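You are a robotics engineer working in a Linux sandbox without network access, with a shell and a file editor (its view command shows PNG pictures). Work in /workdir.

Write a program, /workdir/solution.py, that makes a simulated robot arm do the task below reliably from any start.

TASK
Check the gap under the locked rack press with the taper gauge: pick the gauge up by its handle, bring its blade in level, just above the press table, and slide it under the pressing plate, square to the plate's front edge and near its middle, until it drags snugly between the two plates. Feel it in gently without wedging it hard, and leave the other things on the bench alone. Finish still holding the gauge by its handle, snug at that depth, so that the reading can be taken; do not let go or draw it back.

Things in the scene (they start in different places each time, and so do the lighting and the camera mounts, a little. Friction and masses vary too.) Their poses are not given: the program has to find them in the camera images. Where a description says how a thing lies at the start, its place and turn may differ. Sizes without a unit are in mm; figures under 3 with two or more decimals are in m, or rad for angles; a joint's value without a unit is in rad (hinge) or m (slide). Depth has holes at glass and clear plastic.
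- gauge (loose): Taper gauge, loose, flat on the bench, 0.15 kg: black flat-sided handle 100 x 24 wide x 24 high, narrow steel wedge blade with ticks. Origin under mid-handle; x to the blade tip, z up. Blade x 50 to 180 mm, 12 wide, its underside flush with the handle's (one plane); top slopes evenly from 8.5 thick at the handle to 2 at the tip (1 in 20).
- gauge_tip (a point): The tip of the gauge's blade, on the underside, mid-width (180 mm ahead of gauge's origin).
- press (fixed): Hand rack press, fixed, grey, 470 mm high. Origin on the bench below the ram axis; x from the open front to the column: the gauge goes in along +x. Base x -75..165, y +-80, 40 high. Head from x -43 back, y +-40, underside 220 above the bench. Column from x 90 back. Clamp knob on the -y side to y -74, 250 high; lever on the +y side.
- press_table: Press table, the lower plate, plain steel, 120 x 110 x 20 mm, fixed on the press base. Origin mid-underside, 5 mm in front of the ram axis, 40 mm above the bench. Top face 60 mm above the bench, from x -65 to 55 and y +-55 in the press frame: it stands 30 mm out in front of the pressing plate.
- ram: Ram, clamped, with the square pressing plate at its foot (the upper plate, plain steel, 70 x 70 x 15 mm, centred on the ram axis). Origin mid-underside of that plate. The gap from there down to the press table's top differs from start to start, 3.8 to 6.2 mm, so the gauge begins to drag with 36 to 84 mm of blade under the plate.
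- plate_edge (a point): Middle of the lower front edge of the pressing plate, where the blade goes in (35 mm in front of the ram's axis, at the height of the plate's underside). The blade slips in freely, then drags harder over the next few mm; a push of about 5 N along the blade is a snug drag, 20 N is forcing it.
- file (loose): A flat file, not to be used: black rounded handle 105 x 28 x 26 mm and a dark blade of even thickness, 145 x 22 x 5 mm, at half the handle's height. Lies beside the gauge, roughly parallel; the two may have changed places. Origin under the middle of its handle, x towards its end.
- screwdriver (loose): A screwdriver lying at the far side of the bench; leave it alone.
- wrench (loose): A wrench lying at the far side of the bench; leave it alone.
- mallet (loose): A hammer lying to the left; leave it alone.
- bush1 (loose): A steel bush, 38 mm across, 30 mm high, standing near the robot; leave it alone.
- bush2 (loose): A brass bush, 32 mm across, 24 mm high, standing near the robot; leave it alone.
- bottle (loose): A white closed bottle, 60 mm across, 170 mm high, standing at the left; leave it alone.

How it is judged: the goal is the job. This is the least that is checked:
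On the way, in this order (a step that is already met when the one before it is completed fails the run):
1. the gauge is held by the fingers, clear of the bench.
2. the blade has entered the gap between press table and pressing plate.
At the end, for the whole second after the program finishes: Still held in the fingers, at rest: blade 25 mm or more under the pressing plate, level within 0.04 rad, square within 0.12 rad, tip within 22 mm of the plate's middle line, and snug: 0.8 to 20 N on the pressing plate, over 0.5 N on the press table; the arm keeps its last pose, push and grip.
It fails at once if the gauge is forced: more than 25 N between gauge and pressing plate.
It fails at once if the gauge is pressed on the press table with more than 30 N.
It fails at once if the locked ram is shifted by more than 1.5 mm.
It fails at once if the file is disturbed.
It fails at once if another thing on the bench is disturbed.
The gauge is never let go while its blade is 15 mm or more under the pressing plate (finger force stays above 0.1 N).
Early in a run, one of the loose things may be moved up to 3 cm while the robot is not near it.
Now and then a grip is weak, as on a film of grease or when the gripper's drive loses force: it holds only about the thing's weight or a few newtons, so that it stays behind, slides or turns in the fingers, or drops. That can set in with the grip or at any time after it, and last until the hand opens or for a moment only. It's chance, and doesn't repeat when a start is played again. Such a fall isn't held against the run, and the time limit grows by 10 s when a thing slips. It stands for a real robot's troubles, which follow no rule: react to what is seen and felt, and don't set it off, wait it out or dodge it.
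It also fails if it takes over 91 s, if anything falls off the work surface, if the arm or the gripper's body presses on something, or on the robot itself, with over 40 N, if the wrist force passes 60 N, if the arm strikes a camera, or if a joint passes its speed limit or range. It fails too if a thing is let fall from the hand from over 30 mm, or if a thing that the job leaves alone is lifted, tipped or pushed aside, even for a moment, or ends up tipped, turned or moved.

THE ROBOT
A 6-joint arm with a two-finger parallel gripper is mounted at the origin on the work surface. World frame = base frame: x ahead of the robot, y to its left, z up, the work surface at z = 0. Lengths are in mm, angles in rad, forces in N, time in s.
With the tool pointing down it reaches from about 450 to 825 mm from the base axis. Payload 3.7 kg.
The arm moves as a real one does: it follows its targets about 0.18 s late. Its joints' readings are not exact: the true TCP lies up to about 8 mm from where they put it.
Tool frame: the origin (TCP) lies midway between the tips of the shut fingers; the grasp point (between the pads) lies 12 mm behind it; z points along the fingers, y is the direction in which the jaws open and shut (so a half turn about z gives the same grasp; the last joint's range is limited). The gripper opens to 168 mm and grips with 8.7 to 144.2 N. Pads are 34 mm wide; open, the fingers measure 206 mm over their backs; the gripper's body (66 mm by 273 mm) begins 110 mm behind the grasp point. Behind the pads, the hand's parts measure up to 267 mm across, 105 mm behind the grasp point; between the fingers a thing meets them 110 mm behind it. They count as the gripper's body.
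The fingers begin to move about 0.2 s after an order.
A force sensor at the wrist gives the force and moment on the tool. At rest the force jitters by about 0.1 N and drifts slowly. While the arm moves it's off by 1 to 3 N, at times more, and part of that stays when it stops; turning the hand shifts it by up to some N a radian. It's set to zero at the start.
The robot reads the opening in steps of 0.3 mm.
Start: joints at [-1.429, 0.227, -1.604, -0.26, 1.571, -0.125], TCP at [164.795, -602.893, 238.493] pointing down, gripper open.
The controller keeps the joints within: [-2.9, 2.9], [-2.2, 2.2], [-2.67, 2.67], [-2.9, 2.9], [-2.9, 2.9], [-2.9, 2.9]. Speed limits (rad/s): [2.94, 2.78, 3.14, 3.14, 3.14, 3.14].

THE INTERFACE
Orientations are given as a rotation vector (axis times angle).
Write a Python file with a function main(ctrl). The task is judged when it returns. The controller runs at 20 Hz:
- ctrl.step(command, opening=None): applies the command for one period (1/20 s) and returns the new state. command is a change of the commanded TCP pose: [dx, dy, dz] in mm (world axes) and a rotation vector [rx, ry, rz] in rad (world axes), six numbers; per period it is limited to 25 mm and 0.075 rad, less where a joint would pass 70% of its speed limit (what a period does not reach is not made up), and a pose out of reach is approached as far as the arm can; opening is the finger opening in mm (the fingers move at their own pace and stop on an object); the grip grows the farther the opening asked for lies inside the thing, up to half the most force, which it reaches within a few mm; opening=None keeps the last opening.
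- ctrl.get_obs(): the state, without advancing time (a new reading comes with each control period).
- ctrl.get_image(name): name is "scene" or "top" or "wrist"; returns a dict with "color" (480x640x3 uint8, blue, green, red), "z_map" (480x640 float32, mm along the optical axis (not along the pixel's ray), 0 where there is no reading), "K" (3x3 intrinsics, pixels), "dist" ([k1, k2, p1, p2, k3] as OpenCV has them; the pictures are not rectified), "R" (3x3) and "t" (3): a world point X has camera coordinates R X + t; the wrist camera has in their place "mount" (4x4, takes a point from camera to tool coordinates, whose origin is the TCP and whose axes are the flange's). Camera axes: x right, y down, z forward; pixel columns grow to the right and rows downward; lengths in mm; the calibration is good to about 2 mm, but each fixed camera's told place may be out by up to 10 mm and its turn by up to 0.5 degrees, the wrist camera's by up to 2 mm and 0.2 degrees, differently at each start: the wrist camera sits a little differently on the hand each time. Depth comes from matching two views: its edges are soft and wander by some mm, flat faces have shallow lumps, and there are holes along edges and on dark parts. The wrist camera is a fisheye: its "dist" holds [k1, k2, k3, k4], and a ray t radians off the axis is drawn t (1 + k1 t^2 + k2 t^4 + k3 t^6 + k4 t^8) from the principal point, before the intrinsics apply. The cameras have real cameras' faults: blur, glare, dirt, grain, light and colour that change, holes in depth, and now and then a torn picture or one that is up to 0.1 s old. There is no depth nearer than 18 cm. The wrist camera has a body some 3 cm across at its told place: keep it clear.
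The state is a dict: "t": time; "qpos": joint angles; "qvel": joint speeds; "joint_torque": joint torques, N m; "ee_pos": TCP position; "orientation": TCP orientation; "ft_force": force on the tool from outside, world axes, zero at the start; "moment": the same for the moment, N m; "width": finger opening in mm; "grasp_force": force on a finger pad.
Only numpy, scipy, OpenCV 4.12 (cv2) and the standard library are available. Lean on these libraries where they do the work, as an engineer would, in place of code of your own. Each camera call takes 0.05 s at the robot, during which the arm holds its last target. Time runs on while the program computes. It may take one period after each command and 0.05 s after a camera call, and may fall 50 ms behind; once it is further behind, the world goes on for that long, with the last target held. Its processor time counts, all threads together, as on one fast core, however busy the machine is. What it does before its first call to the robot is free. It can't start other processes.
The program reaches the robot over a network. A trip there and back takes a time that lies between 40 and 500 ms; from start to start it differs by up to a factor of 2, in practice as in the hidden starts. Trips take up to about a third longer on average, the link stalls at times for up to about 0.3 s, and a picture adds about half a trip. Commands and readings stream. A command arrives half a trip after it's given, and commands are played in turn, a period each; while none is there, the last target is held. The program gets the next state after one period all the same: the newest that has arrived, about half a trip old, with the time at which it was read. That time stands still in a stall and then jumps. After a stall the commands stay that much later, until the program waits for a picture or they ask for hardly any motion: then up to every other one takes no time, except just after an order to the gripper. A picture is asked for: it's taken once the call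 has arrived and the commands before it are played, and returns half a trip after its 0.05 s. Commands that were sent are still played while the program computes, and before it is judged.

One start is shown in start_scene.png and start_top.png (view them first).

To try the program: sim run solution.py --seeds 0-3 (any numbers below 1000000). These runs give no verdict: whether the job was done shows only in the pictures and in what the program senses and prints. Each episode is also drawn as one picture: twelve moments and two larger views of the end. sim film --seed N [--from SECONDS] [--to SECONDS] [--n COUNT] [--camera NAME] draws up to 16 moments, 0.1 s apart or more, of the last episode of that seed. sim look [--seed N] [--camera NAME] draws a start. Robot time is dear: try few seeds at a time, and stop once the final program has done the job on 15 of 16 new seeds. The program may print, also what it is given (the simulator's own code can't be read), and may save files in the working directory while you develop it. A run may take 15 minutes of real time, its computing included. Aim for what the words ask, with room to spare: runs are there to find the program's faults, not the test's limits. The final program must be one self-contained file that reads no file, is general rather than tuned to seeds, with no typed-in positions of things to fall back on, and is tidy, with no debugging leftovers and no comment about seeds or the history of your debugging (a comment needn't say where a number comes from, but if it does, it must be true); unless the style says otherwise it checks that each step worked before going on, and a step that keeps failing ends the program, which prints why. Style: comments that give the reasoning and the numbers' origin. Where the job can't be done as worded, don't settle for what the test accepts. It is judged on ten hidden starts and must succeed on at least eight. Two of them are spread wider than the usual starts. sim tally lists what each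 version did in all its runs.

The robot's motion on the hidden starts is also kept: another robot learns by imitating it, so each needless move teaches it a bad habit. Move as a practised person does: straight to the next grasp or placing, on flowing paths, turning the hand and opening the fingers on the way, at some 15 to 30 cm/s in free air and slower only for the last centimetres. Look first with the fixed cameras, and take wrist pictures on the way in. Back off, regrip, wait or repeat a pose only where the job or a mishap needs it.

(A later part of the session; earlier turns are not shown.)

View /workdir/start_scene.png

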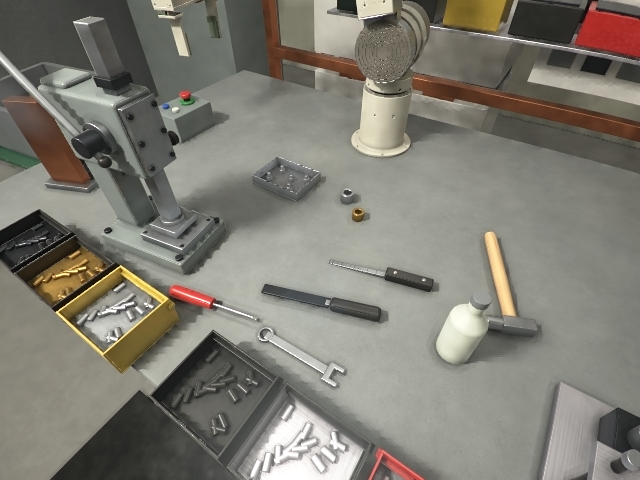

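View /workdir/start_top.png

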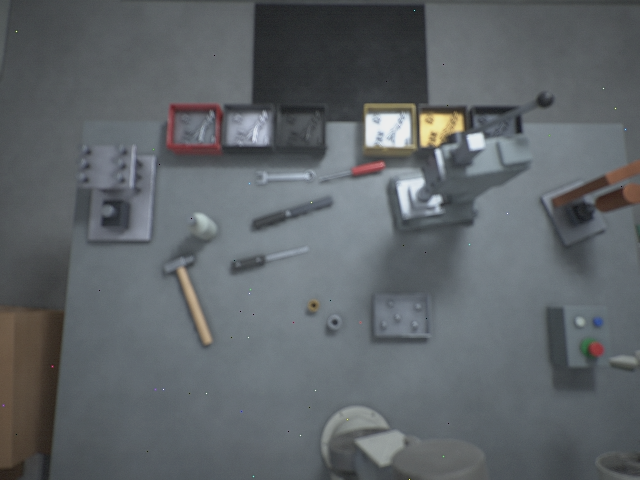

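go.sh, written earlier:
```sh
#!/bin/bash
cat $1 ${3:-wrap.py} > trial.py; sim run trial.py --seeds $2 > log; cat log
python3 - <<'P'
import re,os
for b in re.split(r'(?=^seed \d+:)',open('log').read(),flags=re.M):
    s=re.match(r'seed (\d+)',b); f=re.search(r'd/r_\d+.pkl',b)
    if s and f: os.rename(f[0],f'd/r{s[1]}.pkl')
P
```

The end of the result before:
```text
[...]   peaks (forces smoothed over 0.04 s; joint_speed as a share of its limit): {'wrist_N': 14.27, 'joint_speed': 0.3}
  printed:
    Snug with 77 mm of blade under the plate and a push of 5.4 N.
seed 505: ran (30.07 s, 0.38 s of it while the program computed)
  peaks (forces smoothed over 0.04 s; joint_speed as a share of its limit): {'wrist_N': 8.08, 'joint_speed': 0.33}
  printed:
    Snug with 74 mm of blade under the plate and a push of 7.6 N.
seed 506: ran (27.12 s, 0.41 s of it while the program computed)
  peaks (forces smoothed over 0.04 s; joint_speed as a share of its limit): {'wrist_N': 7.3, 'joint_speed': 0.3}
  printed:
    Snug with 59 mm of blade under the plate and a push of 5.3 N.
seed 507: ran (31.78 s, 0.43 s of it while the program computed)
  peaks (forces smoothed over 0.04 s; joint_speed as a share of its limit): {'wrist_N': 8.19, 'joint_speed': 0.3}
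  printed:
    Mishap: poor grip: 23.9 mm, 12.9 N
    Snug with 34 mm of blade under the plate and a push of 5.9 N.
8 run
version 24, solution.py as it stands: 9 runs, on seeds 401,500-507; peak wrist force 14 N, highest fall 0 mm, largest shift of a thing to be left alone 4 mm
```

```bash
cd /workdir; cat > ov.py <<'E'
import cv2,glob,numpy as np,sys,os
T=[]
for s in sys.argv[1:]:
    I=cv2.imread(max(glob.glob(f'pics/film_*_{s}.png'),key=os.path.getmtime)); g=np.log(8.+cv2.cvtColor(I,6)); n=lambda a:np.clip(150+110*(a-cv2.medianBlur((a*40).astype(np.uint8),21)/40),0,255).astype(np.uint8)
    a=n(g[:225,:300]); b=n(g[450:675,900:1200])
    o=cv2.resize(np.dstack([b,b,a])[80:200,85:285],(640,384),interpolation=2); cv2.putText(o,str(s),(5,375),0,.7,(0,255,255),2); T.append(o)
while len(T)%3: T.append(T[0]*0)
cv2.imwrite('m.png',np.vstack([np.hstack(T[i:i+3]) for i in range(0,len(T),3)]))
E
python3 ov.py 401 500 501 502 503 504 505 506 507; sim film --seed 504 --from 6.3 --to 10.8 --n 16 --camera wrist; cp pics/$(ls -t pics | head -1) b.png; python3 - <<'E'
import cv2,numpy as np
I=cv2.imread('b.png'); T=[]
for k in range(16):
    t=cv2.resize(I[k//4*225:,k%4*300:][83:130,120:180],None,fx=7,fy=7,interpolation=2); cv2.putText(t,'%.1f'%(6.3+.3*k),(5,25),0,.8,(0,255,255),2); T.append(t)
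cv2.imwrite('b.png',np.vstack([np.hstack(T[i:i+4]) for i in range(0,16,4)]))
E
```

View /workdir/m.png

View /workdir/b.png

```text
picture: /workdir/pics/part_10_504.png
```

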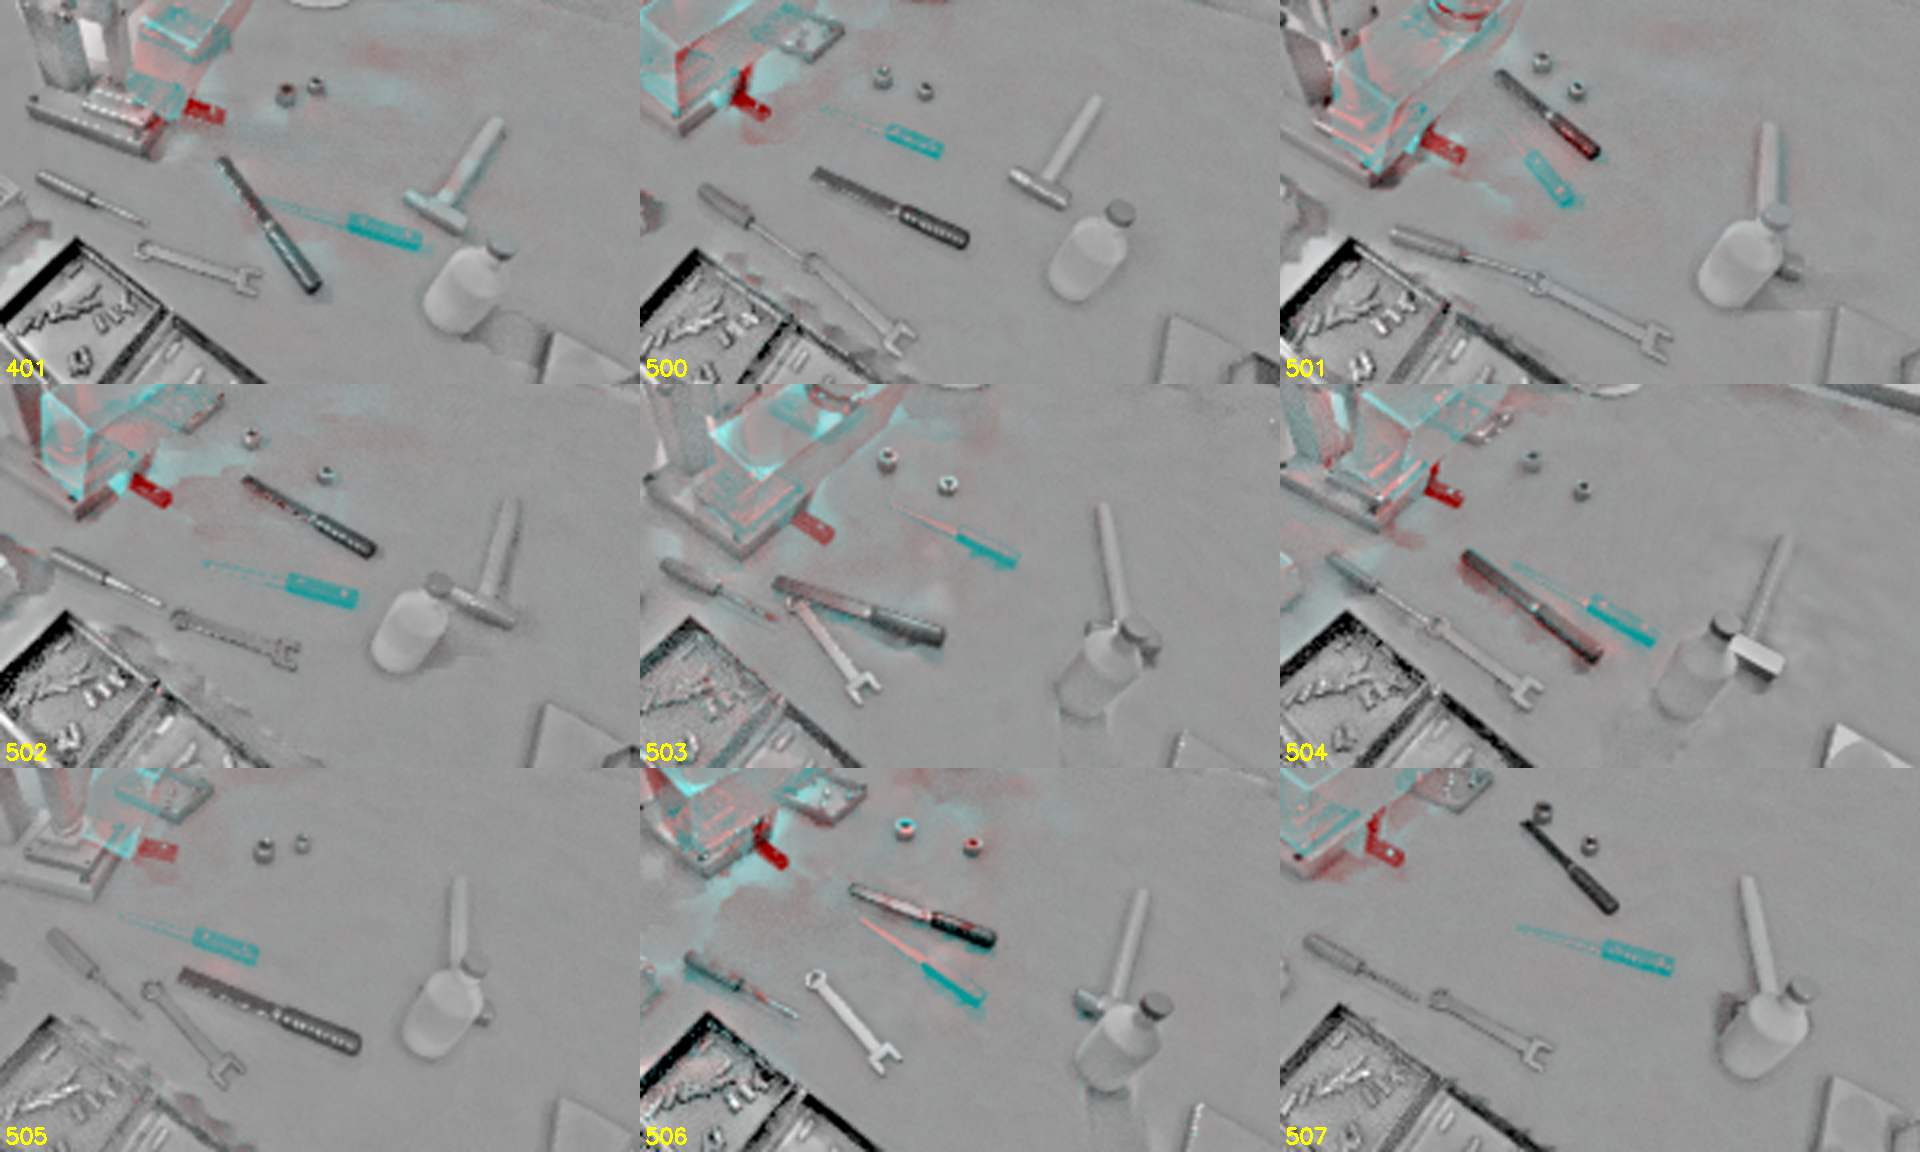

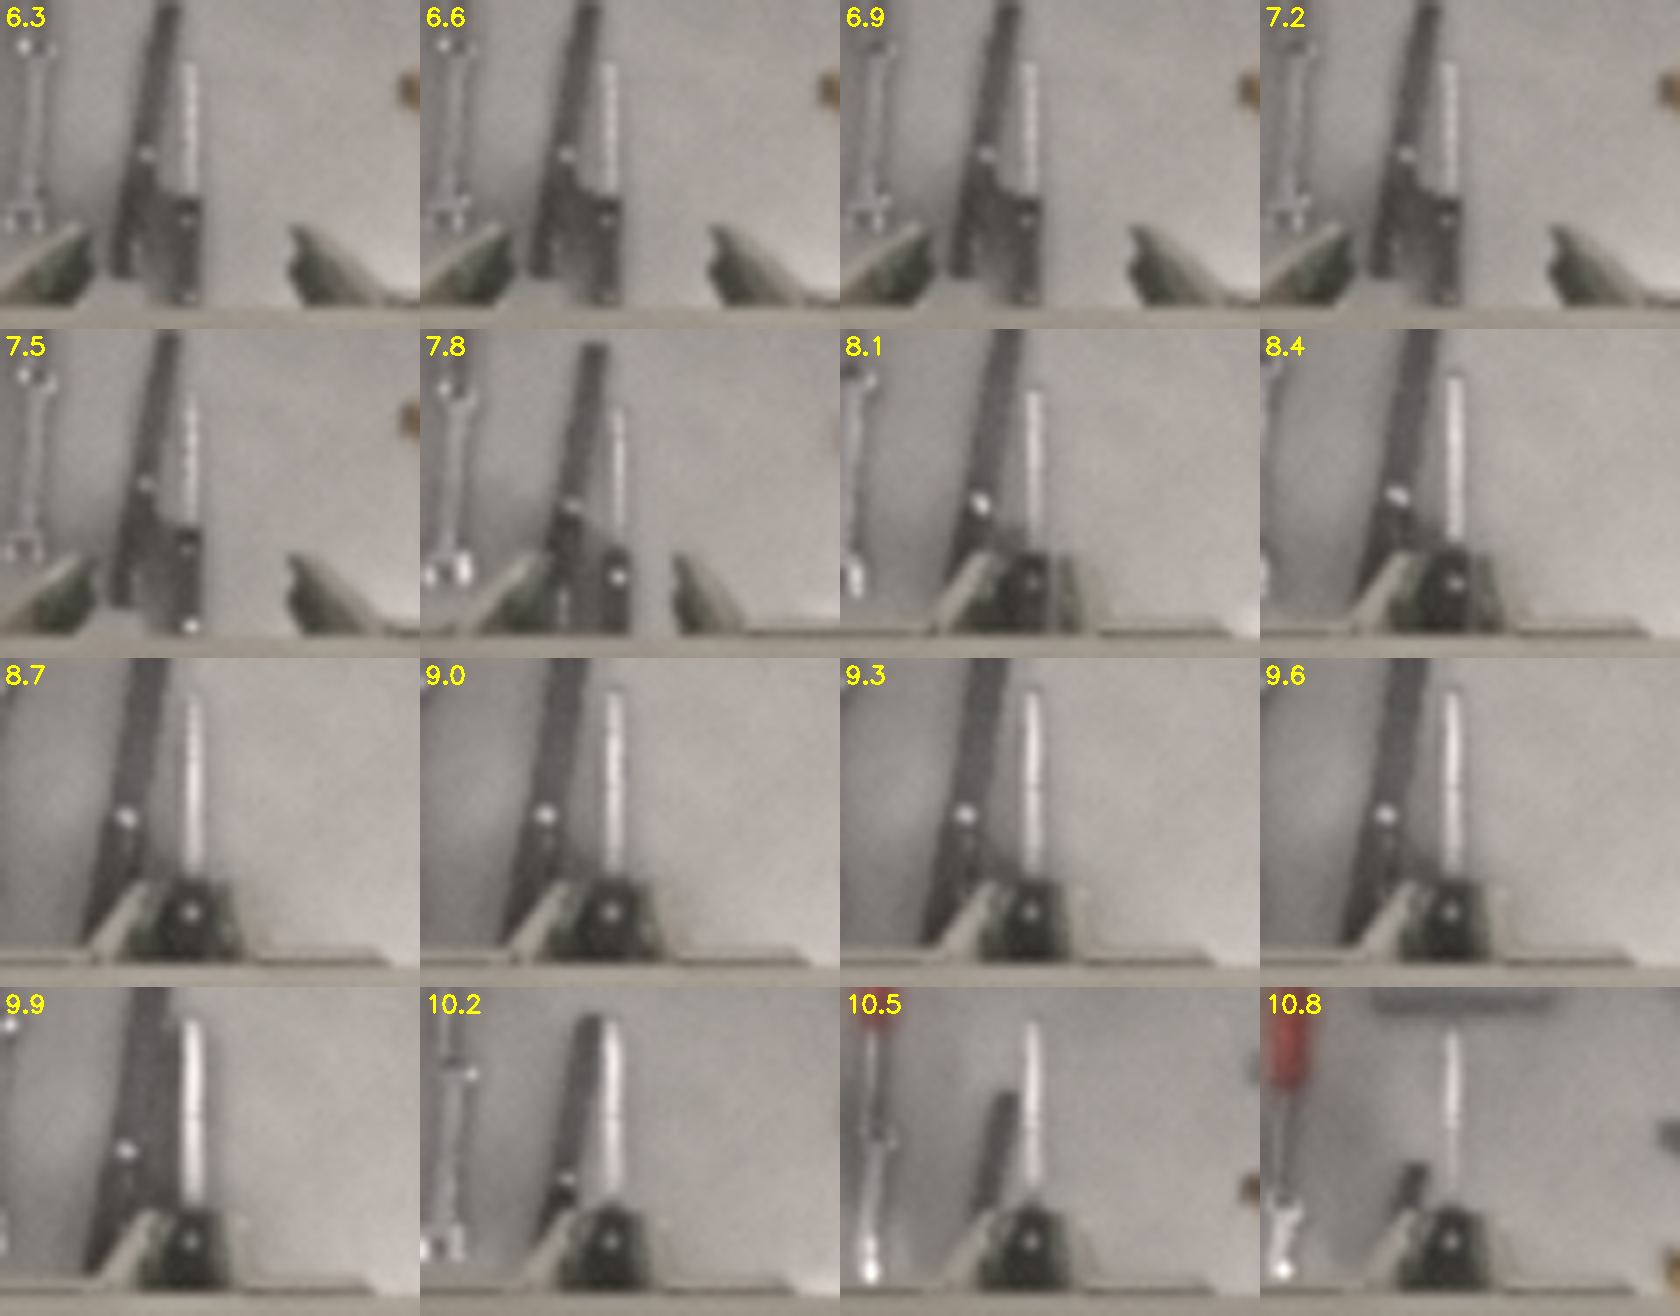

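```bash
cd /workdir && md5sum solution.py && cat solution.py
```

```bash
cd /workdir && cat go.sh ed.py util.py t4.py; ls; ls d | tail -50
```

```text
0c6e1f497e443decde172514a467657d  solution.py
"""Check the gap under the rack press with the taper gauge.

The fixed cameras give the rough places of gauge, press and bottle.  They, and the
joint readings, are out by about a centimetre, while the blade has only 1.8 mm to
spare in the narrowest gap.  So one wrist picture above the gauge and one in front
of the press give both poses relative to the hand, and the rest is done by feel.

Units: mm, rad, N, s.  Poses are 4x4 matrices.
"""
import itertools

import cv2
import numpy as np
from scipy.optimize import least_squares
from scipy.spatial.transform import Rotation

DT = 0.05
UP = np.array([0.0, 0.0, 1.0])

# Gauge, in its own frame (task description).
HANDLE_END, HANDLE_SIZE, TIP_X = 50.0, 24.0, 180.0

# Press, in its own frame.  Boxes are (x0, x1, y0, y1, z0, z1).  The first three are
# from the task description, with a middling gap of 5; what it leaves open about the
# others was measured in the depth pictures.
PRESS = np.array([[-75, 165, -80, 80, 0, 40],       # base
                  [-65, 55, -55, 55, 40, 60],       # table
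                  [-35, 35, -35, 35, 65, 80],       # pressing plate
                  [-16, 16, -16, 16, 80, 476],      # ram
                  [90, 152, -31, 31, 40, 230],      # column
                  [-43, 152, -40, 40, 220, 372]],   # head
                 float)
PRESS_KNOB = np.array([-20, 10, -74, -40, 235, 265], float)
TABLE_TOP, TABLE_FRONT, PLATE_FRONT = 60.0, -65.0, -35.0
LEAST_DEPTH, MOST_DEPTH = 36.0, 84.0   # blade under the plate when it begins to drag

# Bottle: (height, radius).  Stated sizes, with the shoulder as measured in depth.
BOTTLE_HEIGHT = 170.0
BOTTLE_RINGS = ((50, 30), (80, 30), (105, 30), (118, 24), (130, 16), (150, 16), (170, 16))

# Hand, in the tool frame: stated sizes, and the camera at its told mount.  The body's
# top was measured in depth; the wrist's box is a guess from the pictures.
HAND = np.array([[-17, 17, -80, 80, -122, 0],       # fingers at LOOK_OPENING
                 [-33, 33, -137, 137, -260, -117],  # body
                 [64, 98, -10, 25, -237, -203],     # camera
                 [-55, 55, -55, 55, -400, -260]],   # wrist
                float)
# The arm's lengths, fitted to its joint and TCP readings.
SHOULDER_HEIGHT, UPPER_ARM, FOREARM = 309.6, 334.6, 325.7
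WRIST_LINK, WRIST_ASIDE, TOOL_LENGTH = 230.2, 78.0, 313.4

LOOK_HEIGHT = 90.0     # TCP over the gauge: the gripper's body is still above the bottle
LOOK_OPENING = 120.0   # the fingers do not hide a handle that has been moved 3 cm
PICK_OPENING = 50.0    # 13 mm to spare at each side of the handle
GRIP_OPENING = 5.0     # far inside the handle: the full grip
GRIP_HEIGHT = 8.5      # TCP; the leaning pads' low corner is 5.5 lower, so 3 off the bench
GRIP_X = 32.0          # the 34 mm pads end just short of the handle's front end
LEAN = 0.33            # of the hand, away from the press: see choose_grasp
LEAST_LEAN = 0.28      # the camera still clears the press's head

# The tip's place for the picture of the press: 50 short of the plate and 20 above the
# table, which is safe with the fixed cameras' and the arm's errors.
WAIT_X, WAIT_HEIGHT = -85.0, 20.0
SNUG_PUSH = 5.0        # task description
RIDE_FORCE = 1.8       # on the table while sliding: light, but well over the sensor's noise
SENSOR_HEIGHT = 0.27   # m above the blade: measured as moment over sideways force


class Failure(Exception):
    """The job cannot go on."""


class Mishap(Exception):
    """A step went wrong in a way that a fresh grip may put right."""


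# ---------------------------------------------------------------- geometry

def pose(xyz=(0, 0, 0), yaw=0.0, pitch=0.0):
    """Pose turned about z, then about its own y (a positive pitch dips the x axis)."""
    T = np.eye(4)
    T[:3, :3] = Rotation.from_euler("ZY", [yaw, pitch]).as_matrix()
    T[:3, 3] = xyz
    return T


def on_bench(x, y, yaw):
    return pose((x, y, 0), yaw)


def hand_pose(xyz, yaw, lean):
    """Hand pointing down, its camera towards `yaw`, leaning back from that side."""
    return pose(xyz, yaw, -lean) @ np.diag([1.0, -1.0, -1.0, 1.0])


def raised(T, height):
    return pose(UP * height) @ T


def heading(T):
    return np.arctan2(T[1, 0], T[0, 0])


def blend(poses):
    """Mean of two bench poses that agree, or else the first."""
    first, last = poses[0], poses[-1]
    gap = np.linalg.inv(first) @ last
    if np.linalg.norm(gap[:2, 3]) > 45 or abs(heading(gap)) > 0.3:
        return first
    return first @ on_bench(*gap[:2, 3] / 2, heading(gap) / 2)


def out_of(T, points):
    return points @ T[:3, :3].T + T[:3, 3]


def into(T, points):
    return (points - T[:3, 3]) @ T[:3, :3]


def within(points, x0, x1, half_width):
    return (points[:, 0] > x0) & (points[:, 0] < x1) & (abs(points[:, 1]) < half_width)


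def box_distance(points, boxes):
    """Signed distance from each point to the nearest box."""
    d = np.maximum(boxes[:, 0::2] - points[:, None], points[:, None] - boxes[:, 1::2])
    return (np.linalg.norm(np.maximum(d, 0), axis=2) + np.minimum(d.max(2), 0)).min(1)


def blade_thickness(x):
    return 2.0 + (TIP_X - x) / 20.0


def ease(u):
    u = np.clip(u, 0.0, 1.0)
    return u * u * (3 - 2 * u)


def thinned(points, count):
    return points[::max(1, len(points) // count)]


# ---------------------------------------------------------------- seeing

class View:
    """A depth picture as points in a frame whose z = 0 is the bench as seen in it.

    `to_arm` takes that frame to the one in which the arm is commanded.  For a fixed
    camera a tilted or raised bench is the camera's error and is dropped; for the
    wrist camera it is mostly the arm's, and so has to go into the commands.
    """

    def __init__(self, image, tool=None):
        if tool is None:
            rows, cols = slice(0, 480), slice(0, 640)
            undistort = cv2.undistortPoints
            camera = np.eye(4)
            camera[:3, :3], camera[:3, 3] = image["R"].T, -image["R"].T @ image["t"]
        else:
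            # The rest of the fisheye picture is the gripper's body and far surroundings.
            rows, cols = slice(0, 330), slice(130, 510)
            undistort = cv2.fisheye.undistortPoints
            # Measured on the held handle: by the told mount it appears 2.3 +- 1.1 mm
            # to one side of the fingers' middle.
            camera = tool @ pose((0, 2.3, 0)) @ image["mount"]
        depth = image["z_map"][rows, cols]
        self.valid = depth > 0
        v, u = np.nonzero(self.valid)
        if len(u) < 5000:
            raise ValueError("hardly any depth")
        pixels = np.c_[u + cols.start, v + rows.start].astype(float)
        rays = undistort(pixels[:, None], image["K"], np.asarray(image["dist"]))[:, 0]
        points = out_of(camera, np.c_[rays, np.ones(len(u))] * depth[v, u, None])
        bench = self.fit_bench(points, camera[:3, 3])
        self.points = into(bench, points)
        self.colors = image["color"][rows, cols][v, u]
        self.to_arm = np.eye(4) if tool is None else bench
        self.tool = tool

    @staticmethod
    def fit_bench(points, eye):
        """The bench's frame, as a small turn about the camera and a shift in height."""
        p = thinned(points, 8000)
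        p = p[(abs(p[:, 2]) < 30) & in_workspace(p)]
        if len(p) < 200:
            raise ValueError("no bench in view")
        A = np.c_[p[:, :2], np.ones(len(p))]
        plane = np.array([0, 0, np.median(p[:, 2])])
        for tolerance in (10, 5, 3, 2.5):
            flat = abs(A @ plane - p[:, 2]) < tolerance
            plane = np.linalg.lstsq(A[flat], p[flat, 2], rcond=None)[0]
        T = np.eye(4)
        T[:3, :3] = Rotation.from_rotvec([plane[1], -plane[0], 0]).as_matrix()
        T[:3, 3] = eye - T[:3, :3] @ eye
        return T @ pose(UP * np.median(into(T, p[flat])[:, 2]))

    def patches(self, chosen, least):
        """Index arrays of the connected groups of chosen points, small holes bridged."""
        mask = np.zeros(self.valid.shape, np.uint8)
        mask[self.valid] = chosen
        bridge = 3 if self.tool is None else 9   # pixels: about a centimetre either way
        mask = cv2.morphologyEx(mask, cv2.MORPH_CLOSE, np.ones((bridge, bridge), np.uint8))
        index = np.flatnonzero(chosen)
        labels = cv2.connectedComponents(mask)[1][self.valid][index]
        return [index[labels == k] for k in np.flatnonzero(np.bincount(labels) >= least)]


def in_workspace(points):
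    """Ahead of the robot and within its reach, with a wide margin."""
    reach = np.hypot(points[:, 0], points[:, 1])
    return (points[:, 0] > 200) & (reach > 300) & (reach < 950)


def outline(xy):
    """Centre, heading, length and width of the evenly filled rectangle like `xy`."""
    spread, axes = np.linalg.eigh(np.cov(xy.T))
    width, length = np.sqrt(12 * np.maximum(spread, 0))
    return xy.mean(0), np.arctan2(axes[1, 1], axes[0, 1]), length, width


def find_gauge(view):
    """Pose of the gauge lying on the bench, or None.

    Three handles are of about this size.  The screwdriver's is red, and the file's
    blade stands 15 mm above the bench where the gauge's is only 5 to 8.
    """
    P = view.points
    # The wrist camera sees only the handle's front part, often with holes in it.
    shortest = 75 if view.tool is None else 25
    found = []
    for patch in view.patches((P[:, 2] > 18.5) & (P[:, 2] < 45) & in_workspace(P), 80):
        centre, yaw, length, width = outline(P[patch, :2])
        top = np.percentile(P[patch, 2], 70)
        if not (shortest < length < 120 and 12 < width < 32 and 21 < top < 29):
            continue
        nearby = np.linalg.norm(P[:, :2] - centre, axis=1) < 170
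        _, green, red = np.median(view.colors[patch], axis=0) / (
            1 + np.median(thinned(view.colors[nearby], 500), axis=0))   # relative to the bench
        if red - green > 0.28:
            continue
        around = P[nearby]
        # A whole handle tells its own heading; for a stub, search for the blade.
        skews = [0] if length > 75 else np.linspace(-0.42, 0.42, 15) * min(1, 45 / length) ** 2
        for flip, skew in itertools.product((0, np.pi), skews):
            T = on_bench(*centre, yaw + flip + skew)
            T = T @ pose((np.percentile(into(T, P[patch])[:, 0], 99) - HANDLE_END, 0, 0))
            q = into(T, thinned(around, 12000))
            blade = q[within(q, 60, 120, 5)]
            if len(blade) > 15:
                found.append((np.median(abs(blade[:, 2] - blade_thickness(blade[:, 0]))), T, around))
    misfit, T, around = min(found, key=lambda f: f[0], default=(np.inf, None, None))
    if misfit > 3.5:   # bare bench would be 6.5 out, the file's blade 8.5
        return None
    if view.tool is not None:
        T = T @ centre_line(into(T, around))
        T = T @ blade_root(into(T, around))
    return view.to_arm @ T


def centre_line(q):
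    """Correction to a gauge pose from the line through the middles of its sections."""
    middles = []
    for x in np.arange(-40, 130, 10):
        height = HANDLE_SIZE if x < HANDLE_END else blade_thickness(x)
        section = q[within(q, x, x + 10, 18) & (abs(q[:, 2] / height - 1) < 0.4)]
        if len(section) > 20:
            middles.append((x + 5, np.percentile(section[:, 1], [5, 95]).mean()))
    if len(middles) < 6:
        return np.eye(4)
    x, y = np.transpose(middles)
    shift, turn = least_squares(lambda c: c[0] + c[1] * x - y, [0, 0], loss="cauchy").x
    return on_bench(0, shift, turn)


def blade_root(q):
    """Correction along x for a hole at the handle's end, from the blade's thickness."""
    blade = q[within(q, HANDLE_END - 2, 130, 3.5) & (abs(q[:, 2] - blade_thickness(q[:, 0])) < 3)]
    if len(blade) < 50:
        return np.eye(4)
    by_thickness = 20 * np.median(blade[:, 2] - blade_thickness(blade[:, 0]))
    unseen = max(0.0, np.percentile(blade[:, 0], 1) - HANDLE_END)
    return pose((np.clip(by_thickness, 0, unseen), 0, 0))


def fit_press(view, guess):
    """Pose of the press fitted near a guess, or None if the points do not bear it out."""
    T = np.linalg.inv(view.to_arm) @ guess
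    place = np.array([T[0, 3], T[1, 3], heading(T)])
    high = view.points[view.points[:, 2] > 30]   # above the loose tools
    for margin in (30, 8):
        q = into(on_bench(*place), high)
        p = thinned(high[within(q, -75 - margin, 165, 80 + margin)], 1500)
        if len(p) < 300:
            return None
        fit = least_squares(lambda c: box_distance(into(on_bench(*c), p), PRESS), place,
                            loss="cauchy", f_scale=margin / 5, x_scale=[1, 1, 0.01],
                            ftol=1e-4, max_nfev=20)
        place = fit.x
    if np.mean(abs(fit.fun) < 5) < 0.6:
        return None
    return view.to_arm @ on_bench(*place)


def press_support(q):
    """Points on the press's faces speak for a pose, bare bench under its base against it."""
    low = q[:, 2] < 15
    return np.sum(abs(box_distance(q[~low], PRESS)) < 10) - np.sum(within(q[low], -65, 155, 70))


def find_press(view):
    """Pose of the press in a fixed camera's view, or None.

    The top of its head, some 190 by 80 at a height of 370, is like nothing else on
    the bench; the middle of what is seen of it lies 30 to 60 behind the ram.
    """
    P = view.points
    for patch in view.patches((abs(P[:, 2] - 372) < 20) & in_workspace(P), 300):
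        centre, yaw, length, width = outline(P[patch, :2])
        if not (120 < length < 280 and 40 < width < 150):
            continue
        # Either end may be the front, and a view from the side skews the outline.
        guesses = [on_bench(*centre, yaw + flip + skew) @ pose((-behind, aside, 0))
                   for flip, skew, behind, aside in itertools.product(
                       (0, np.pi), (-0.15, 0, 0.15), (30, 45, 60), (-20, 0, 20))]
        p = thinned(P[np.linalg.norm(P[:, :2] - centre, axis=1) < 180], 700)
        press = fit_press(view, max(guesses, key=lambda T: press_support(into(T, p))))
        if press is not None:
            return press
    return None


def find_bottle(view, among=True):
    """Place (x, y) of the bottle, known by its small cap 170 above the bench, or None.

    `among` may mask the points that are to be searched.
    """
    P = view.points
    for patch in view.patches((P[:, 2] > BOTTLE_HEIGHT - 12) & in_workspace(P) & among, 40):
        cap = P[patch]
        _, _, length, width = outline(cap[:, :2])
        if abs(np.percentile(cap[:, 2], 80) - BOTTLE_HEIGHT) < 5 and width > 10 and length < 55:
            return cap[cap[:, 2] >= np.median(cap[:, 2]), :2].mean(0)   # its top, not its side
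    return None


def camera_offset(view, hand):
    """Shift (x, y) that brings the gripper's body in a fixed camera's view onto its place."""
    q = into(hand, view.points)
    body = view.points[within(q, -65, 65, 170) & (abs(q[:, 2] + 160) < 30)
                       & (view.points[:, 2] > BOTTLE_HEIGHT + 15)]
< truncated lines 353-786 >
        arm.follow(carry_path(arm.target, self.gauge @ grasp), 140, brake=130,
                   opening=pick_opening(self.bench_view, self.gauge))
        for _ in range(40):
            arm.step(arm.target, GRIP_OPENING)
            if self.gripped():
                break
        # The flat pads have squared and centred the handle; its pitch is the bench's.
        held = np.linalg.inv(self.gauge) @ arm.tool
        x, y = held[:2, 3]
        self.gauge = self.gauge @ on_bench(x, y, heading(held)) @ pose((-x, 0, 0))
        self.grasp = np.linalg.inv(self.gauge) @ arm.tool
        self.last_held = arm.tool
        self.check_grip()
        aside = sidestep(self.bench_view, self.gauge)
        if aside:
            # 1.5 mm up frees it from the bench and keeps it below the file's blade.
            step = pose(aside * self.gauge[:3, 1])
            arm.move(raised(step @ arm.target, 1.5), 50, brake=100)
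            self.gauge = step @ self.gauge

    def holding(self):
        """Whether anything is between the fingers; notes where that was last so."""
        held = self.arm.state["width"] > GRIP_OPENING + 4
        if held:
            self.last_held = self.arm.tool
        return held

    def gripped(self):
        """The fingers are a handle's width apart and press with half the usual 72 N or more."""
        state = self.arm.state
        return abs(state["width"] - HANDLE_SIZE) < 2 and state["grasp_force"] > 36

    def check_grip(self):
        if not (self.holding() and self.gripped()):
            state = self.arm.state
            raise Mishap(f"poor grip: {state['width']:.1f} mm, {state['grasp_force']:.1f} N")

    # -- at the press

    def hand_for(self, x, height):
        """Hand pose with the blade level and square, its tip at x, `height` over the table.

        The tilt of the press's frame is an error of the hand's angle and not of its
        course, so the tip moves level in the arm's frame.
        """
        T = self.press @ pose((WAIT_X - TIP_X, 0, TABLE_TOP)) @ self.grasp
        return pose(self.press[:3, 0] * [1, 1, 0] * (x - WAIT_X) + UP * height) @ T

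    def tip(self, hand):
        """The inverse of `hand_for`: the tip's x and height for a pose of the hand."""
        tip = np.linalg.inv(self.grasp) @ [TIP_X, 0, 0, 1]
        shift = ((hand - self.hand_for(0, 0)) @ tip)[:3]
        return shift[:2] @ self.press[:2, 0], shift[2]

    def carry(self):
        path = carry_path(self.arm.target, self.hand_for(WAIT_X, WAIT_HEIGHT))
        self.arm.follow(path, 220, watch=self.check_grip)

    def aim(self):
        """One picture gives both the press and the gauge as it now sits in the fingers."""
        for _ in range(3):
            view = self.wrist_view()
            self.check_grip()
            press, slip = fit_press(view, self.press), measure_slip(view, self.grasp)
            if press is not None and slip is not None:
                break
        if slip is None:
            raise Mishap("the blade is not where it should be in the hand")
        # A firmly held gauge measures within about 0.005 rad and 3 mm.
        if abs(slip[2, 0]) > 0.03 or abs(slip[:3, 3]).max() > 6:
            raise Mishap("the gauge has slipped in the fingers")
        if press is None:
            raise Failure("the wrist camera does not show the press")
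        self.press, self.grasp = press, np.linalg.inv(slip) @ self.grasp
        self.drag_depth = expected_depth(view, press)

    def feel(self, count=3):
        """Push along the blade, lift from the table, and the wedge's drag, in N.

        The drag comes from the nose-down moment, which is ten times quieter than the
        force.  The table's lift and its friction nearly cancel in it, so it stays
        about zero until the blade's top meets the plate.
        """
        force, moment = (self.arm.wrench(count) - self.tare) @ self.press[:3, :3]
        return -force[0], force[2], moment[1] / SENSOR_HEIGHT

    def seen_slip(self):
        """How far the gauge has slid forward and turned in the fingers, by a new picture."""
        view = self.arm.look("wrist")
        depth = self.tip(view.tool)[0] - PLATE_FRONT
        slip = measure_slip(view, self.grasp, visible=TIP_X - max(depth + 8, 15))
        if slip is None:   # too little of the blade shows, but the handle's end may
            return handle_shift(held_points(view, self.grasp)), 0.0
        return slip[0, 3], slip[2, 0]

    def check_level(self):
        """See that the blade is still level, to half of what is allowed; returns its shift."""
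        shift, turn = self.seen_slip()
        if abs(turn) > 0.02:
            raise Mishap("the gauge has turned in the fingers")
        return shift

    def land(self):
        """Come in just above the table's 30 mm ledge and sink until the blade brushes it."""
        arm = self.arm
        self.tare = arm.wrench(1)
        # The arm stands a millimetre or so off its target.
        level = self.tip(arm.target)[1] - self.tip(arm.tool)[1]
        x, height = TABLE_FRONT + 8, level + 2.5
        arm.move(self.hand_for(x, height), 80, brake=200, watch=self.check_grip)
        tared = False
        while height > level - 4:
            # The touch is felt one delay late: 0.4 mm more is 2 N at the tip's 5 N/mm.
            height -= DT * (2.5 if height > level + 0.3 else 0.4 / arm.delay)
            x = min(x + DT * 6, PLATE_FRONT - 9)   # the tip's x is known to about 3 mm
            arm.step(self.hand_for(x, height))
            self.check_grip()
            if not tared and self.tip(arm.tool)[1] < 1.8:
                self.tare, tared = arm.wrench(5), True   # slow by now, and still free
            _, lift, drag = self.feel()
            # A touch lifts the tip, which also shows as a nose-up moment.
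            brushed = lift > 1.2 or (lift > 0.5 and drag < -0.2)
            if lift > 4 or (tared and brushed):
                if abs(self.tip(arm.tool)[1]) > 1.3:   # it is usually within 0.8 of the picture
                    self.check_level()
                return
        raise Mishap("the blade does not bear on the press table where it should")

    def slide(self):
        """Slide in, riding lightly on the table, until the blade drags snugly."""
        arm = self.arm
        x, height = self.tip(arm.target)
        # The drag grows by about 2.3 N/mm, so going on blind for 1.8 mm adds 4 N.
        creep = 1.8 / arm.delay
        speed, drags, most_drag = 6.0, [], 0.0
        stale = snug = 0   # periods in a row without a new reading, and with a snug one
        doubt = 0.0        # mm gone on since the drag was first felt or expected
        for _ in range(round(35 / DT)):
            push, lift, drag = self.feel()
            depth = self.tip(arm.tool)[0] - PLATE_FRONT
            if drag > 2.5 and depth < LEAST_DEPTH / 2:
                raise Mishap("the blade has caught at the mouth of the gap")
            if depth > MOST_DEPTH + 10:
                raise Mishap("no drag is felt even beyond the depth of the widest gap")

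            # Neither an offset of the force nor the table's friction (measured: 0.5 to
            # 0.8 of the lift) must pass for a snug wedge; 5.5 N of drag is always enough.
            lacking = min(max(SNUG_PUSH - push, 3.5 - drag, 2.7 + 0.8 * lift - push), 5.5 - drag)
            snug = snug + 1 if lacking < (0.7 if snug else 0.2) else 0
            if snug * DT > arm.delay:
                return

            # Briskly only from inside the mouth to 13 mm before the expected drag, and
            # not while the blade rides heavily, as a tilted one would before it binds.
            brisk = min(np.interp(depth, [0, 3], [6, 16]),
                        np.interp(x - PLATE_FRONT - self.drag_depth, [-20, -13], [16, creep]),
                        np.interp(lift, [4.5, 6.5], [16, creep]))
            # Ease off by the drag that will be there once the arm has caught up.
            drags = [*drags[-3:], drag]
            coming = max(0.0, drag - drags[0] - 0.1) / (3 * DT) * arm.delay
            wanted = brisk * np.clip((lacking + 0.3 - coming) / 3, 0, 1)
            speed = 0.0 if snug or stale > 1 else min(wanted, speed + DT * 40)
            x += DT * speed
            # The contact stiffens to some 15 N/mm as the blade goes in.  That calls for
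            # a low gain, and for giving back the arm's 0.3 mm of flex over the way.
            height += DT * (np.clip(0.03 / arm.delay * (lift - RIDE_FORCE), -0.5, 0.5) + 0.005 * speed)
            stale = 0 if arm.step(self.hand_for(x, height)) else stale + 1
            # Once the wedge has taken hold, a weakened grip is judged by whether it slides.
            most_drag = max(most_drag, drag)
            if most_drag < 1.5 or not self.holding():
                self.check_grip()

            # A firmly held wedge is snug within a few mm.  If the hand goes on
            # farther, see whether the gauge goes with it.
            if drag > 1 or depth > self.drag_depth:
                doubt += DT * speed
            if doubt > 7:
                doubt = -3.0
                if self.check_level() < -2.5:
                    if most_drag > 3.5:   # it was snug before it slid, and a wedge stays put
                        return
                    raise Mishap("the handle slides in the fingers before the blade is snug")
        raise Mishap("the drag does not settle")

    def confirm(self):
        """At rest: see that the blade is level and the pads are on the handle, and report."""
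        shift = self.check_level()
        if not self.holding() or shift < -20:   # the pads' middle is 22 from the handle's end
            raise Mishap("the fingers are no longer on the handle")
        push, _, drag = self.feel(1)
        depth = self.tip(self.arm.tool)[0] - PLATE_FRONT + shift
        if drag < 2:
            print("The grip has eased since the blade went snug; holding it where it is wedged.")
        print(f"Snug with {depth:.0f} mm of blade under the plate and a push of {push:.1f} N.")

    # -- making ready for a fresh grip

    def let_go(self):
        """Get the gauge flat on the bench and the open hand above it, for a fresh grip."""
        arm = self.arm
        if self.tare is not None:   # the blade has come in over the table
            self.withdraw()
            self.tare = None
        if self.holding():
            self.set_down()
        if self.holding():
            arm.hold(0.5, HANDLE_SIZE + 8)   # the fingers take 0.2 s to start
        else:   # look from just behind where it was last felt: the camera sees only ahead
            gauge = self.last_held @ np.linalg.inv(self.grasp) @ pose((-20, 0, 0))
            self.gauge = on_bench(*gauge[:2, 3], heading(gauge))
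        arm.follow(carry_path(arm.target, self.look_pose()), 200)
        arm.hold(0.5, LOOK_OPENING)

    def withdraw(self):
        """Draw the blade straight out, until its tip is 25 mm clear of the press's base."""
        arm = self.arm
        start, height = self.tip(arm.target)
        if start - PLATE_FRONT > self.drag_depth - 8:
            # It may be wedged harder than a weak grip can pull, and the fingers would
            # then run off the handle's end.  So see first that it follows a short pull.
            before = self.seen_slip()[0]
            start -= 12
            arm.move(self.hand_for(start, height), 10)
            if self.seen_slip()[0] - before > 8:
                arm.move(self.hand_for(start + 2, height), 5)   # end the pull
                raise Failure("the grip is too weak to push the wedged gauge in or draw it out")
        x = np.linspace(start, PRESS[0, 0] - 25, len(Path.U))
        # Rise at half the taper, so that the blade rubs on neither plate.
        heights = height + np.minimum((start - x) / 40, 1.5)
        poses = np.array([self.hand_for(*place) for place in zip(x, heights)])
        arm.follow(Path(arm.target, poses[-1], poses[:, :3, 3]), 50, watch=self.holding)

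    def free_place(self, wish):
        """A place for the gauge on bare bench, clear of the bottle and near to `wish`.

        Tried in turn: the way from there back to where the gauge lay, that place
        itself, and then a grid behind and beside the wish, nearest first.
        """
        points = out_of(self.bench_view.to_arm, self.bench_view.points)
        heights = self.bench_view.points[:, 2]
        own = within(into(self.gauge, points), -60, 190, 20)
        things = thinned(points[(heights > 4) & (heights < 60) & ~own], 4000)
        seen = thinned(points, 20000)

        def bare(place):
            q, s = into(place, things), into(place, seen)
            blocked = within(q, -70, 200, 25) | within(q, 0, 65, 60)   # gauge, open fingers
            sampled = np.histogram(s[abs(s[:, 1]) < 12, 0], np.arange(-60, 191, 25))[0]
            return blocked.sum() < 3 and sampled.min() > 5

        def handy(place):
            hand, usual = place @ self.grasp, hand_pose((GRIP_X, 0, GRIP_HEIGHT), 0, LEAN)
            return (within_range(hand) and within_range(place @ usual)
                    and clearance(raised(hand, 70), press_points(self.press)) > 20
                    and self.bottle_room(place) > 25)

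        way = np.linalg.inv(self.gauge) @ wish
        back = [self.gauge @ on_bench(*share * way[:2, 3], share * heading(way))
                for share in np.linspace(1, 0.1, 10)]
        grid = itertools.product(range(-15, -240, -25), range(-200, 201, 20))
        around = (back[0] @ on_bench(x, y, turn)
                  for x, y in sorted(grid, key=np.linalg.norm) for turn in (0, 0.3, -0.3))
        for place in itertools.chain(back, [self.gauge], around):
            if (place is self.gauge or bare(place)) and handy(place):
                return place
        return self.gauge

    def set_down(self):
        """Lower the gauge to just above the bench, which turns a drooping blade level.

        The handle is not pressed down by feel: should the grip have firmed up again,
        that contact is too stiff to be felt in time over the link.
        """
        arm = self.arm
        slip = measure_slip(self.wrist_view(), self.grasp)
        if not self.holding():
            return
        # The handle may have sunk in the fingers, at most by the 20 mm that they overlap it.
        underside = np.array([[self.grasp[0, 3], 0, 0], [-HANDLE_END, 0, 0]])
        sunk = 20 if slip is None else np.clip(-out_of(slip, underside)[:, 2].min(), 0, 20)
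        here = arm.target @ np.linalg.inv(self.grasp)
        if (here - self.gauge)[2, 3] > 45:   # any lower, and it is still over its old place
            self.gauge = self.free_place(here)
        end = raised(self.gauge @ self.grasp, sunk + 3)
        if arm.target[2, 3] > end[2, 3]:
            arm.follow(carry_path(arm.target, end), 120, brake=80, watch=self.holding)


def main(ctrl):
    try:
        Job(ctrl).run()
    except Failure as failure:
        print(f"Stopped: {failure}.")
```

```text
#!/bin/bash
cat $1 ${3:-wrap.py} > trial.py; sim run trial.py --seeds $2 > log; cat log
python3 - <<'P'
import re,os
for b in re.split(r'(?=^seed \d+:)',open('log').read(),flags=re.M):
    s=re.match(r'seed (\d+)',b); f=re.search(r'd/r_\d+.pkl',b)
    if s and f: os.rename(f[0],f'd/r{s[1]}.pkl')
P
class Ed:
    def __init__(s): s.t=open('solution.py').read()
    def r(s,a,b): assert s.t.count(a)==1,(a,s.t.count(a)); s.t=s.t.replace(a,b)
    def b(s,a,b,new): i=s.t.index(a); k=s.t.index(b,i); s.t=s.t[:i]+new+s.t[k:]
    def w(s): open('solution.py','w').write(s.t)
import numpy as np, cv2, pickle
from scipy.spatial.transform import Rotation as Rot
np.set_printoptions(precision=3,suppress=True,linewidth=160)
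def load(s): return pickle.load(open(f'd/s{s}.pkl','rb'))
def cloud(im):
    u,v=np.meshgrid(np.arange(640.),np.arange(480.))
    n=cv2.undistortPoints(np.stack([u,v],-1).reshape(-1,1,2),im['K'],im['dist']).reshape(480,640,2)
    z=im['z_map']; P=np.dstack([n*z[...,None],z])
    return (P-im['t'])@im['R'], z>0
def hmap(im,res=2):
    P,ok=cloud(im); p=P[ok]; c=im['color'][ok]
    H=np.full((int(700/res),int(1000/res)),np.nan); C=np.zeros(H.shape+(3,),np.uint8)
    i=((900-p[:,0])/res).astype(int); j=((450-p[:,1])/res).astype(int)
    m=(i>=0)&(i<H.shape[0])&(j>=0)&(j<H.shape[1]); o=np.argsort(p[m,2])
    H[i[m][o],j[m][o]]=p[m,2][o]; C[i[m][o],j[m][o]]=c[m][o]
    return H,C
def cm(H,lo,hi):
    o=cv2.applyColorMap(np.clip(np.nan_to_num((H-lo)/(hi-lo))*255,0,255).astype(np.uint8),cv2.COLORMAP_TURBO); o[np.isnan(H)]=0; return o
def run(s): return pickle.load(open(f'd/r{s}.pkl','rb'))
def wcloud(im,o):
    u,v=np.meshgrid(np.arange(640.),np.arange(480.))
    n=cv2.fisheye.undistortPoints(np.stack([u,v],-1).reshape(-1,1,2),im['K'],im['dist']).reshape(480,640,2)
    z=im['z_map']; P=np.dstack([n*z[...,None],z]); M=im['mount']
    T=P@M[:3,:3].T+M[:3,3]
    return T@Rot.from_rotvec(o['orientation']).as_matrix().T+o['ee_pos'], z>0
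import sys
from util import *
from solution import *
from t3 import tool
rows=[]
for a in sys.argv[1:]:
    s,i=a.split(':'); st,ims,L=run(s); n,k,o,im=[i for i in ims if i[0]=='wrist'][int(i)]; V=View(im,tool(o)); P=V.points
    for patch in V.patches((P[:, 2] > 18.5) & (P[:, 2] < 45) & in_workspace(P), 80): print(a,len(patch),np.hstack(outline(P[patch,:2])),np.percentile(P[patch,2],70).round(1),np.median(V.colors[patch],0),np.median(V.colors,0))
    H=np.full(V.valid.shape,np.nan);H[V.valid]=P[:,2]; rows.append(np.vstack([im['color'][:330,130:510],cm(H,-5,40)]))
cv2.imwrite('m.png',np.hstack(rows))
a.png
b.png
c.png
cdbg.py
core.py
d
ed.py
ex.py
go.sh
grab.py
job.py
log
m.png
m2.png
ov.py
p1.py
p2.py
pics
plot.py
solution.py
start_scene.png
start_top.png
t1.py
t2.py
t3.py
t4.py
t5.py
t6.py
trial.py
util.py
w2.py
wrap.py
wrapf.py
L.npy
fp.pkl
r0.pkl
r1.pkl
r10.pkl
r105.pkl
r107.pkl
r11.pkl
r12.pkl
r13.pkl
r2.pkl
r20.pkl
r21.pkl
r22.pkl
r23.pkl
r24.pkl
r25.pkl
r3.pkl
r300.pkl
r4.pkl
r401.pkl
r5.pkl
r6.pkl
r7.pkl
r8.pkl
r9.pkl
s0.pkl
s1.pkl
s10.pkl
s11.pkl
s12.pkl
s13.pkl
s2.pkl
s3.pkl
s4.pkl
s5.pkl
s6.pkl
s7.pkl
s8.pkl
s9.pkl
```

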